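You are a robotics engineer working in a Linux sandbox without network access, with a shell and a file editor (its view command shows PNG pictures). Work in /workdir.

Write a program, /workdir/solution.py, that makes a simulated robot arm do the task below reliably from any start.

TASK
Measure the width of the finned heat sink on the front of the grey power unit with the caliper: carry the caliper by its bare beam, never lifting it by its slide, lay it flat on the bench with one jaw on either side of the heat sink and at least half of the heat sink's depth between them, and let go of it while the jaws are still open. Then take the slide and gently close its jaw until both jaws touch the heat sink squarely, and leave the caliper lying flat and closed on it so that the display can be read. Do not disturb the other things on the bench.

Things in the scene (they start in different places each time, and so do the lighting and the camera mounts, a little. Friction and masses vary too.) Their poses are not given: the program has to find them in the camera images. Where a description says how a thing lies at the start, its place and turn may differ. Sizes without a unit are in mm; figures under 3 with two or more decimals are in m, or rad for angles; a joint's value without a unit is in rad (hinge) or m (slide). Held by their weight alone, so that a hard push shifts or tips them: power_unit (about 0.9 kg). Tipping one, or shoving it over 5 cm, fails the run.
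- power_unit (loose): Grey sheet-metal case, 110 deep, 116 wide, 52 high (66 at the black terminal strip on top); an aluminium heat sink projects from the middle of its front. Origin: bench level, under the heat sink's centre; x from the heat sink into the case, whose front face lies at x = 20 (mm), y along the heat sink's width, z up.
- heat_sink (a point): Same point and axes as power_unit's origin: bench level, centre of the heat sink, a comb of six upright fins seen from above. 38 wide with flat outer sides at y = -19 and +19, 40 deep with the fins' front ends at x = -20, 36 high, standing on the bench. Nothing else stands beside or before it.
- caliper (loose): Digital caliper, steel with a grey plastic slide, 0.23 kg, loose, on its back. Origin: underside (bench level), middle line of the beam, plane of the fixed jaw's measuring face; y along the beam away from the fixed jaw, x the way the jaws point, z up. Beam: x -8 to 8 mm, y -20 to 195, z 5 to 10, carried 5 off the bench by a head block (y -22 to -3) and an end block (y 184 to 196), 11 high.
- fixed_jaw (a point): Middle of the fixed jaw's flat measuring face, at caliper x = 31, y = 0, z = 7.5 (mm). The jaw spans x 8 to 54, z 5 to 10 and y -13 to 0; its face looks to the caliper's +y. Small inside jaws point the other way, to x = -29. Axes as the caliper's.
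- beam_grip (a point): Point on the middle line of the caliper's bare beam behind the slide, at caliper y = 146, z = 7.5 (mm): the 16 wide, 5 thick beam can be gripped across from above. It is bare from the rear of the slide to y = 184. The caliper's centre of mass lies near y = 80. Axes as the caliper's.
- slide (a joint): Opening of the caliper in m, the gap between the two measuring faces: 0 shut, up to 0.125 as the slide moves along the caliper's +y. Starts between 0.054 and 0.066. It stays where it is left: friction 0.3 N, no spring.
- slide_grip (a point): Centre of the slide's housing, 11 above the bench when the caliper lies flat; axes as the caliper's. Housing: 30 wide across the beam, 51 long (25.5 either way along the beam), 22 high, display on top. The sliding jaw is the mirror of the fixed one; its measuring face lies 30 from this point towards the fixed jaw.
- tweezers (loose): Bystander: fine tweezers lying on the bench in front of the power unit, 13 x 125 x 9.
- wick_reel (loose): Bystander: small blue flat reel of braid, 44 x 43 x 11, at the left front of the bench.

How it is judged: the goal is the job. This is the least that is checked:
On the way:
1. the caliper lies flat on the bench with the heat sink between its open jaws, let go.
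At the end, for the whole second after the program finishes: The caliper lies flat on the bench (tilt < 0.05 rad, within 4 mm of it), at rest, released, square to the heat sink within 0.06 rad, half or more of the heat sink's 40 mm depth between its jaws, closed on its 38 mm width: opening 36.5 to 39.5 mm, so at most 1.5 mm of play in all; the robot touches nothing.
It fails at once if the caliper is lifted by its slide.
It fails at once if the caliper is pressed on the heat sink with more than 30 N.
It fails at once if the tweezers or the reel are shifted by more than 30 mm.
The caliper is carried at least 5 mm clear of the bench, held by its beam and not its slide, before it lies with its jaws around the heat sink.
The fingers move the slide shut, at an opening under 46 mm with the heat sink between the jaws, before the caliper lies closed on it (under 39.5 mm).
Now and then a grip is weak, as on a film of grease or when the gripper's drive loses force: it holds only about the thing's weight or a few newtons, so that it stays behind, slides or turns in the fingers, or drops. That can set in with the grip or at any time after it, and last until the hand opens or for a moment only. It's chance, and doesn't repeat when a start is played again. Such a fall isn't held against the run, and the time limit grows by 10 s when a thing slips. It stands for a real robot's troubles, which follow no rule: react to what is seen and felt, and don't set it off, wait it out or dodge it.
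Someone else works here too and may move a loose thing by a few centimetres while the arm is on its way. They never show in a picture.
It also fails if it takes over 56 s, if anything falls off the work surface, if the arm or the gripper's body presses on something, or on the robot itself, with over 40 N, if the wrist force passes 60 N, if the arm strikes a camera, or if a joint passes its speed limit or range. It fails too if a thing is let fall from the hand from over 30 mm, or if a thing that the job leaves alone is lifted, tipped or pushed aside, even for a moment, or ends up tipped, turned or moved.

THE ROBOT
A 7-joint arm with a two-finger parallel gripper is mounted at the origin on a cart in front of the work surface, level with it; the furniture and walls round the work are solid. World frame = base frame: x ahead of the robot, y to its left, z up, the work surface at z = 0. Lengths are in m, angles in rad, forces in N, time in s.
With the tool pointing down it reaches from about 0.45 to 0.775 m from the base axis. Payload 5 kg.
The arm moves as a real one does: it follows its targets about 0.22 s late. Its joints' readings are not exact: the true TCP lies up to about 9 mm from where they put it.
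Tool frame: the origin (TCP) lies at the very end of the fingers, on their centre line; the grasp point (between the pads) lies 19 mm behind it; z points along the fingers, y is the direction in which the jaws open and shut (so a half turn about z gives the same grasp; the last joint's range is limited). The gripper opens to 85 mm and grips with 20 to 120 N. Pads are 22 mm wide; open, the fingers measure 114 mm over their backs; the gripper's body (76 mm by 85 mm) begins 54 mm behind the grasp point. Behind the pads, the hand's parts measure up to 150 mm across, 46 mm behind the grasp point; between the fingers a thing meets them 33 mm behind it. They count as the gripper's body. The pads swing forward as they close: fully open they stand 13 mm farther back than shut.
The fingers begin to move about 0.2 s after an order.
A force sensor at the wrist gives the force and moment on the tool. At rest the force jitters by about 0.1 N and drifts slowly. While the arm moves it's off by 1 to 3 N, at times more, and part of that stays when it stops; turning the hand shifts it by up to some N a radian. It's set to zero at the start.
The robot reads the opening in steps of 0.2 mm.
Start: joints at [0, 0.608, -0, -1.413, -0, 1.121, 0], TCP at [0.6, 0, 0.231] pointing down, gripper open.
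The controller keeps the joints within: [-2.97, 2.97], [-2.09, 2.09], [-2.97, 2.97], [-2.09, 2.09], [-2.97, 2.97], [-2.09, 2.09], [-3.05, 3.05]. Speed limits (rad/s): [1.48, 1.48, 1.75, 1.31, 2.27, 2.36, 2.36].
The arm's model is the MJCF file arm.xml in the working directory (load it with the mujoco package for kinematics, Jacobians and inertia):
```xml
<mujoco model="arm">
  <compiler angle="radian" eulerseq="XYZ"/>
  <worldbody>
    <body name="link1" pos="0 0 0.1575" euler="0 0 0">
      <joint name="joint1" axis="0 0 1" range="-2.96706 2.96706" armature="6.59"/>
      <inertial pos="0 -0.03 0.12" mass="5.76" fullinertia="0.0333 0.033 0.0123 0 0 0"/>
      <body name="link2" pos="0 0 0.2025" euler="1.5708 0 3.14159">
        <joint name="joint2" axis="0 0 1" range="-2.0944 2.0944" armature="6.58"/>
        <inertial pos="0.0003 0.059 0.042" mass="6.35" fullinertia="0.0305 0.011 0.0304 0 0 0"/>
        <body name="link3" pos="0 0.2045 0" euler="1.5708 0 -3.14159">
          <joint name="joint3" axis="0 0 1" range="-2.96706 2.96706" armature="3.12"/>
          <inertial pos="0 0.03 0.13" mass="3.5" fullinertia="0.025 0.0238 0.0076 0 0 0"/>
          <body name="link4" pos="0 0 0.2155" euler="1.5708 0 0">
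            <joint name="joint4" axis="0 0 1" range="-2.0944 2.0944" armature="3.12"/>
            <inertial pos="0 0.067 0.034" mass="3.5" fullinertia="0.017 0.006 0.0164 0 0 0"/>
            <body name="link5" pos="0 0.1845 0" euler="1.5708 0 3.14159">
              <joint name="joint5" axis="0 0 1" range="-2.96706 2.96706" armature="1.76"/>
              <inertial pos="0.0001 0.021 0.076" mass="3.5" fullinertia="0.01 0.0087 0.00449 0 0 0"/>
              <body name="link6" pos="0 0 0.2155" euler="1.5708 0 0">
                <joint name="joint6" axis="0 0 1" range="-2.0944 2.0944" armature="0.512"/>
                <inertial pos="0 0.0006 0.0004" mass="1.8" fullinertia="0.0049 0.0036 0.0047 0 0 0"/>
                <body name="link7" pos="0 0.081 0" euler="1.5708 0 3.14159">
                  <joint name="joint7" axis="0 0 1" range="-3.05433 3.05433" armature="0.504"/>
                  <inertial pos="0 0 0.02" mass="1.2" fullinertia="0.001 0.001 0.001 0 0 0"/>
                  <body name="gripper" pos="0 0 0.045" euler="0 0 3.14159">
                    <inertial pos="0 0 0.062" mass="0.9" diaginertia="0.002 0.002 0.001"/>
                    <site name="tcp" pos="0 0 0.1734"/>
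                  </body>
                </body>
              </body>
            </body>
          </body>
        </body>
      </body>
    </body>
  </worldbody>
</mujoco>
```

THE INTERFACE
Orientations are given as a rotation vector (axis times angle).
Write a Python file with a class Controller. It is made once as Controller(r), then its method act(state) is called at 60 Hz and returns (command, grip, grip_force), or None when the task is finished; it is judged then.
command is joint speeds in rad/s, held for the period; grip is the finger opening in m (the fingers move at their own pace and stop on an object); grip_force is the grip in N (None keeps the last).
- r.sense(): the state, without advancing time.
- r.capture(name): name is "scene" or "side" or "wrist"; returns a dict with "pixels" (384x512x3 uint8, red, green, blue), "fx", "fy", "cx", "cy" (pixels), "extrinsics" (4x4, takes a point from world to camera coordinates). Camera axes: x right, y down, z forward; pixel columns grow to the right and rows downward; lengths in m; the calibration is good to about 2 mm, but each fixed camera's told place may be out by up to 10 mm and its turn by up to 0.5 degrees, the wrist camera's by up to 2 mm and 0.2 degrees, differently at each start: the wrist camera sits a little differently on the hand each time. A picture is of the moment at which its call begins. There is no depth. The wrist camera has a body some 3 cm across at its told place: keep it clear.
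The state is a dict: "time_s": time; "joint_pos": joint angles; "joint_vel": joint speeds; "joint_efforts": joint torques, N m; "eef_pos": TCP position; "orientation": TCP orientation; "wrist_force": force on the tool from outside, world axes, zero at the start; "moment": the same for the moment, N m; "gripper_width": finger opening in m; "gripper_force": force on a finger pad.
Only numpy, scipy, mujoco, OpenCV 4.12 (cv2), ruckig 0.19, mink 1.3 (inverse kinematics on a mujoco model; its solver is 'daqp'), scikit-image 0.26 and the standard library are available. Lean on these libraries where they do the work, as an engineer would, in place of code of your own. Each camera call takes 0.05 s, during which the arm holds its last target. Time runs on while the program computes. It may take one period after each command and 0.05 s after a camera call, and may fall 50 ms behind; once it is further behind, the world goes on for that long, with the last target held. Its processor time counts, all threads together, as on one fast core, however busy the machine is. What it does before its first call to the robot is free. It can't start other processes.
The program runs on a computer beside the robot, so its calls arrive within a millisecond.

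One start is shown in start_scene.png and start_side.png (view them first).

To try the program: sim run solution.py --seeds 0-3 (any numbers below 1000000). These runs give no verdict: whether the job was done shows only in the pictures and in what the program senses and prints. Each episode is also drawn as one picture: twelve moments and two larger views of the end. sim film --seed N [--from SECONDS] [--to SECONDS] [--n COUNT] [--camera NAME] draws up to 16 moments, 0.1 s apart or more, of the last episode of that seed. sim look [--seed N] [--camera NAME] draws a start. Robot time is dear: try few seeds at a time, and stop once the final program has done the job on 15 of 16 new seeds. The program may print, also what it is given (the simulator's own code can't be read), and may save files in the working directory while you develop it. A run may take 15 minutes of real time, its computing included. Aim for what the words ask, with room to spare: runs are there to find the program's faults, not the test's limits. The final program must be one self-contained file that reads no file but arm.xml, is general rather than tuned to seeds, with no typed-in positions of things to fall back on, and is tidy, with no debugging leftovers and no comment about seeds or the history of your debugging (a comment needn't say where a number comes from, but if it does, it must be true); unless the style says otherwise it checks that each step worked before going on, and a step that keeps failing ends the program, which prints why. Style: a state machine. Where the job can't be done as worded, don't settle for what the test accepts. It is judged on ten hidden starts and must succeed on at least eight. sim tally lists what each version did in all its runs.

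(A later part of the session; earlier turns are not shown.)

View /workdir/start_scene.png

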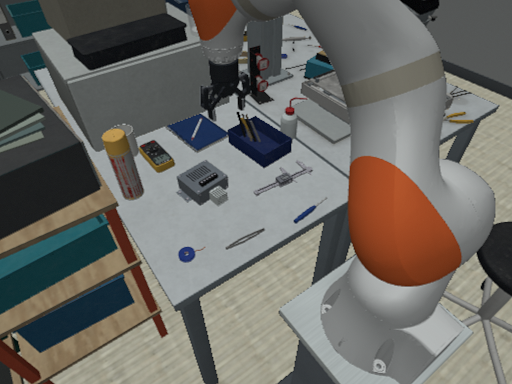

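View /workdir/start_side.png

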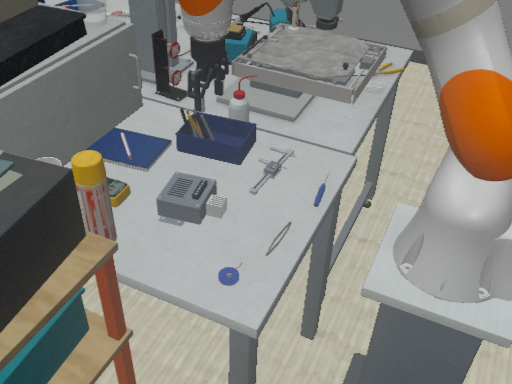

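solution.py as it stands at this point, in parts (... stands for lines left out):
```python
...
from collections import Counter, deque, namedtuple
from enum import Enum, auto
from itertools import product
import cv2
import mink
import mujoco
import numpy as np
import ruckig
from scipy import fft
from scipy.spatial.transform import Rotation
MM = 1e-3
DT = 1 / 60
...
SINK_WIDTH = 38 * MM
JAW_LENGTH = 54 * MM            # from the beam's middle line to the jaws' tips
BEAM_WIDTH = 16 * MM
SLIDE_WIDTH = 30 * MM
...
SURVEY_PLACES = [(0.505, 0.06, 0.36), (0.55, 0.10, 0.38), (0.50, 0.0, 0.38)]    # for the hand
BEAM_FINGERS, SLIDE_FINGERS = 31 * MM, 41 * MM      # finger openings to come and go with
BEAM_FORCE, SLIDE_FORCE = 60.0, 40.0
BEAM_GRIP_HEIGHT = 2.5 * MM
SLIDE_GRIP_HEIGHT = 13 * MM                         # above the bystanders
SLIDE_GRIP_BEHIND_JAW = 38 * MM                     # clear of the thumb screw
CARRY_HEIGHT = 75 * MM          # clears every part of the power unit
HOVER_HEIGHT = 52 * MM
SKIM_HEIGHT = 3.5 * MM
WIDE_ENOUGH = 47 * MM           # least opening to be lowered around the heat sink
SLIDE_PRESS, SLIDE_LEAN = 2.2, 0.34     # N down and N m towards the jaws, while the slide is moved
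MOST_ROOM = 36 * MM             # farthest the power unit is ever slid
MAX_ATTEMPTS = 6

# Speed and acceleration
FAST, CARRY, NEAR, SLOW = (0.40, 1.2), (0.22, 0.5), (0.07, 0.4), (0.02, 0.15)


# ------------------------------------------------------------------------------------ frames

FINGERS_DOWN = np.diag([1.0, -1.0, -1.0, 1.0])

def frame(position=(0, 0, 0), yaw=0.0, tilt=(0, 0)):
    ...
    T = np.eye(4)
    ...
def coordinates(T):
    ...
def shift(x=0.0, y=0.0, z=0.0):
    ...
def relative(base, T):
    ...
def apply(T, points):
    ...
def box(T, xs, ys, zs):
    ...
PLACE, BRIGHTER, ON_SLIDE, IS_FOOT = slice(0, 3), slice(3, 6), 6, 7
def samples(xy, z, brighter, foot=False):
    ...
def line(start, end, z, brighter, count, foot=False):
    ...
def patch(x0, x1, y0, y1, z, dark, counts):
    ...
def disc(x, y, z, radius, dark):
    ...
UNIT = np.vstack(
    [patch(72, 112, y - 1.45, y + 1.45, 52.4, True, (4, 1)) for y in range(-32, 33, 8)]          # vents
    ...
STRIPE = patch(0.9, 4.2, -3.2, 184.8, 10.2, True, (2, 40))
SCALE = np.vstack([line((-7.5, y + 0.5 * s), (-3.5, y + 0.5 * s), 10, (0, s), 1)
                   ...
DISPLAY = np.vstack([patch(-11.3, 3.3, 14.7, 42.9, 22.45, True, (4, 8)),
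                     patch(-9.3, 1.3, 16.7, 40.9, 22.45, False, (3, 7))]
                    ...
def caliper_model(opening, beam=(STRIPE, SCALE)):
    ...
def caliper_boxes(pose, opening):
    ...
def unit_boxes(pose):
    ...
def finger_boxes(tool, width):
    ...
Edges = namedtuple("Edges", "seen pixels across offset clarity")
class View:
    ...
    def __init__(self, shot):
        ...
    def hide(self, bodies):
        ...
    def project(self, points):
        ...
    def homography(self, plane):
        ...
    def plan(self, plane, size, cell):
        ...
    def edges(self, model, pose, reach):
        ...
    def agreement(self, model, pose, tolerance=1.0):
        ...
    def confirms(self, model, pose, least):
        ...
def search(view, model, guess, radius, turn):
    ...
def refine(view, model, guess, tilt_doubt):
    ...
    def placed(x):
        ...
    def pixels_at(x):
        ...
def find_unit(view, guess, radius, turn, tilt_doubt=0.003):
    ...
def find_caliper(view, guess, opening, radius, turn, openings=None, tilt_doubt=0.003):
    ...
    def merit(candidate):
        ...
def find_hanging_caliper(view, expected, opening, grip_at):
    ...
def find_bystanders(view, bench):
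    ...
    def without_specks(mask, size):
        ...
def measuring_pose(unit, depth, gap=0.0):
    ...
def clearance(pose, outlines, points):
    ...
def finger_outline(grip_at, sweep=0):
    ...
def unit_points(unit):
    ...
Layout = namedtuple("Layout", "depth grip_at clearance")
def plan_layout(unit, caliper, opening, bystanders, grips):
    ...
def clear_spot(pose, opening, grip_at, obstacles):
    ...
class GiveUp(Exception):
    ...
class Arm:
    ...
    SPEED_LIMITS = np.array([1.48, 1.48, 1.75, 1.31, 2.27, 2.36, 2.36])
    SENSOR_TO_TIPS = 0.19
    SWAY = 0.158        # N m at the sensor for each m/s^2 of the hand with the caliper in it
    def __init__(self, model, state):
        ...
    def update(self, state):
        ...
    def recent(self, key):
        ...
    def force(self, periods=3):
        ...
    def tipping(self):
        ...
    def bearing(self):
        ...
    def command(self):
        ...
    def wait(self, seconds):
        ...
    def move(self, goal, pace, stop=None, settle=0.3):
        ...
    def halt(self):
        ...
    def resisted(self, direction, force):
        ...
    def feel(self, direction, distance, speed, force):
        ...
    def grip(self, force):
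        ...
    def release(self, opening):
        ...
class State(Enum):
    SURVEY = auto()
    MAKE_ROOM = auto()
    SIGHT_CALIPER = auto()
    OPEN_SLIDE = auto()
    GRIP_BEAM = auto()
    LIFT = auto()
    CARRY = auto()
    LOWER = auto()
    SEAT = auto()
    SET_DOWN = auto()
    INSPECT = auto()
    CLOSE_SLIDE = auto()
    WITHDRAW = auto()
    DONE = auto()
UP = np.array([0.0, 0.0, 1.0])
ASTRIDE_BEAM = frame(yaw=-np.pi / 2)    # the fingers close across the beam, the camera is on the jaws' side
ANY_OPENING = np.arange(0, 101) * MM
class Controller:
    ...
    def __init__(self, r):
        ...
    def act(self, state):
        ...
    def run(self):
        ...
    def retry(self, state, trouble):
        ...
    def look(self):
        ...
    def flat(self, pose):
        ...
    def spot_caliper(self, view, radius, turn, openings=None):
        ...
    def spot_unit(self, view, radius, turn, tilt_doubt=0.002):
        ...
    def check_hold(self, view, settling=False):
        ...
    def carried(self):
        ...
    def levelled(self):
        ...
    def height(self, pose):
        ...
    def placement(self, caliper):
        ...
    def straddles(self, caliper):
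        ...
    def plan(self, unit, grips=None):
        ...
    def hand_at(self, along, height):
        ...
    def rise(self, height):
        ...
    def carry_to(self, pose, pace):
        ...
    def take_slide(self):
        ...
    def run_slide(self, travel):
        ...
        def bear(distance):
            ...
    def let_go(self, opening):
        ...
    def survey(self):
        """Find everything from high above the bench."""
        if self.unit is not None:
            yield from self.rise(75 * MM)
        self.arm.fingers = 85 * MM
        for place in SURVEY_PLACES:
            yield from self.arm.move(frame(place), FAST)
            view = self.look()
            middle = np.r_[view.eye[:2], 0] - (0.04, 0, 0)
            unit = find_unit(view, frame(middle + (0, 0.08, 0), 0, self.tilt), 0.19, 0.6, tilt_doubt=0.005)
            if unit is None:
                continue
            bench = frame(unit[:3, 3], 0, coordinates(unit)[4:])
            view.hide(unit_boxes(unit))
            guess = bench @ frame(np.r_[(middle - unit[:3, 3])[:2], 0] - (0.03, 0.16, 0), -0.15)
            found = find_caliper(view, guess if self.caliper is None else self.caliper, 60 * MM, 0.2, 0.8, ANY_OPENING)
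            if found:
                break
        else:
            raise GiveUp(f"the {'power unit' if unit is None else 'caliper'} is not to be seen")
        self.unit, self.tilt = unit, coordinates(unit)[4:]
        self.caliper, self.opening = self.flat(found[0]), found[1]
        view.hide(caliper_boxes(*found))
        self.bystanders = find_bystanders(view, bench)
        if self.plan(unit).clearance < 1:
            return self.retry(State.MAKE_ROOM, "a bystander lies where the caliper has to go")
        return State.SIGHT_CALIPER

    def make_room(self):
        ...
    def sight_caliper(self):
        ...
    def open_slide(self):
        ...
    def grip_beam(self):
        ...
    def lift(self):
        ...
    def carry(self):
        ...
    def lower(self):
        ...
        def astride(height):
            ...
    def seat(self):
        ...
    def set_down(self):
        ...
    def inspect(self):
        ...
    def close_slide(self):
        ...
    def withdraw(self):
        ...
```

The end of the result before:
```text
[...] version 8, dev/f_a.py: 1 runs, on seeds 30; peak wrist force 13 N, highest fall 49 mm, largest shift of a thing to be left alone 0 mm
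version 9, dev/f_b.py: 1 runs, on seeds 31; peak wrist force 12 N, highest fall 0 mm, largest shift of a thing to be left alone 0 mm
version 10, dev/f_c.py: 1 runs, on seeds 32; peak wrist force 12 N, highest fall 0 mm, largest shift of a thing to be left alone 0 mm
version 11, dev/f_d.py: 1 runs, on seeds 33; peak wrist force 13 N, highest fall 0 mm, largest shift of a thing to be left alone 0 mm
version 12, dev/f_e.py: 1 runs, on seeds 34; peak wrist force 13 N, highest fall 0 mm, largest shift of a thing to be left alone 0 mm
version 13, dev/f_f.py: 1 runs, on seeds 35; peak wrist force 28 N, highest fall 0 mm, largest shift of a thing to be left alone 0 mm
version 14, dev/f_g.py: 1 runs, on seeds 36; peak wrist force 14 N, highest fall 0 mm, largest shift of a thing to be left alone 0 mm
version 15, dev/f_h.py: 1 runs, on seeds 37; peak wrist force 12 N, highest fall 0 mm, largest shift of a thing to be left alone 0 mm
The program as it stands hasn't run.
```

```bash
cd /workdir && python - <<'E'
import re
s=open('solution.py').read()
s=s.replace("FAST, CARRY, NEAR, SLOW =","FAST, STEADY, NEAR, SLOW =")
s=re.sub(r", CARRY([,)])",r", STEADY\1",s)
old=s[s.index("            middle = np.r_[view.eye[:2], 0]"):s.index("            if unit is None:\n                continue")]
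s=s.replace(old,'''            # Each search spans some 0.4 m of the bench: left of the camera for the unit, right for the caliper.
            middle = np.r_[view.eye[:2], 0] - (0.04, 0, 0)
            unit = find_unit(view, frame(middle + (0, 0.08, 0), 0, self.tilt), 0.19, 0.6, tilt_doubt=0.005)
''')
open('solution.py','w').write(s)
E
grep -n "CARRY\b\|STEADY" solution.py; awk 'length>120' solution.py; python -m pyflakes solution.py 2>/dev/null; sim run solution.py --seeds 100-103
```

```text
48:FAST, STEADY, NEAR, SLOW = (0.40, 1.2), (0.22, 0.5), (0.07, 0.4), (0.02, 0.15)
538:    CARRY = auto()
676:            yield from self.arm.move(shift(z=lack) @ self.arm.target, STEADY, settle=0)
690:        yield from arm.move(self.hand_at(along, 32 * MM), STEADY, settle=0.2)
814:        yield from arm.move(self.hand_at(self.layout.grip_at, 30 * MM), STEADY)
841:        return State.SEAT if in_place else State.CARRY
849:            arrived = lack < 5 * MM or (yield from self.carry_to(level @ shift(z=lack), STEADY))
850:            arrived = arrived and (yield from self.carry_to(short, STEADY))
860:        yield from self.carry_to(self.caliper @ shift(z=height), STEADY)
868:        arrived = yield from self.carry_to(astride(HOVER_HEIGHT), STEADY)
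876:            return self.retry(State.CARRY, "the heat sink is not below the jaws")
883:            return self.retry(State.CARRY, "the caliper met something on the way down")
929:        yield from self.arm.move(self.hand_at(90 * MM, 60 * MM), STEADY)
seed 100: ran (46.08 s, 0.95 s of it while the program computed)
  peaks (forces smoothed over 0.04 s; joint_speed as a share of its limit): {'wrist_N': 13.5, 'joint_speed': 0.53}
  printed:
    1.1 s: a bystander lies where the caliper has to go; next MAKE_ROOM
    6.9 s: slid the power unit back by about 21 mm
    15.7 s: the caliper slipped as it was lifted; next SET_DOWN
    35.0 s: opening 62.6 mm, gap at the fixed jaw -0.0 mm, depth 37.3 mm, skew 0.001 rad, tilt 0.012 rad
    43.6 s: opening 38.4 mm, gap at the fixed jaw -0.1 mm, depth 37.3 mm, skew -0.000 rad, tilt 0.005 rad
    Done: the caliper lies closed on the heat sink, opening 38.4 mm.
seed 101: ran (30.54 s, 0.66 s of it while the program computed)
  peaks (forces smoothed over 0.04 s; joint_speed as a share of its limit): {'wrist_N': 13.09, 'joint_speed': 0.65}
  printed:
    19.3 s: opening 66.1 mm, gap at the fixed jaw 0.0 mm, depth 32.7 mm, skew 0.001 rad, tilt 0.004 rad
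    28.1 s: opening 38.4 mm, gap at the fixed jaw -0.1 mm, depth 32.7 mm, skew 0.001 rad, tilt 0.009 rad
    Done: the caliper lies closed on the heat sink, opening 38.4 mm.
seed 102: ran (39.82 s, 1.03 s of it while the program computed)
  peaks (forces smoothed over 0.04 s; joint_speed as a share of its limit): {'wrist_N': 19.45, 'joint_speed': 0.51}; upsets: ['caliper was moved 26 mm at 10.8 s']
  printed:
    1.1 s: a bystander lies where the caliper has to go; next MAKE_ROOM
    7.0 s: slid the power unit back by about 21 mm
    28.3 s: opening 66.3 mm, gap at the fixed jaw 0.0 mm, depth 37.2 mm, skew 0.002 rad, tilt 0.005 rad
    37.4 s: opening 38.3 mm, gap at the fixed jaw -0.1 mm, depth 37.2 mm, skew 0.001 rad, tilt 0.003 rad
    Done: the caliper lies closed on the heat sink, opening 38.3 mm.
seed 103: ran (30.78 s, 0.65 s of it while the program computed)
  peaks (forces smoothed over 0.04 s; joint_speed as a share of its limit): {'wrist_N': 15.74, 'joint_speed': 0.5}; upsets: ['caliper was moved 18 mm at 2.9 s']
  printed:
    19.8 s: opening 63.0 mm, gap at the fixed jaw 0.2 mm, depth 32.5 mm, skew 0.001 rad, tilt 0.003 rad
    28.3 s: opening 38.4 mm, gap at the fixed jaw 0.1 mm, depth 32.4 mm, skew 0.000 rad, tilt 0.008 rad
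    Done: the caliper lies closed on the heat sink, opening 38.4 mm.
seed 100 drawn, picture: /workdir/pics/film_57_100.png
seed 101 drawn, picture: /workdir/pics/film_57_101.png
seed 102 drawn, picture: /workdir/pics/film_57_102.png
seed 103 drawn, picture: /workdir/pics/film_57_103.png
4 run
```

View /workdir/pics/film_57_100.png

View /workdir/pics/film_57_102.png

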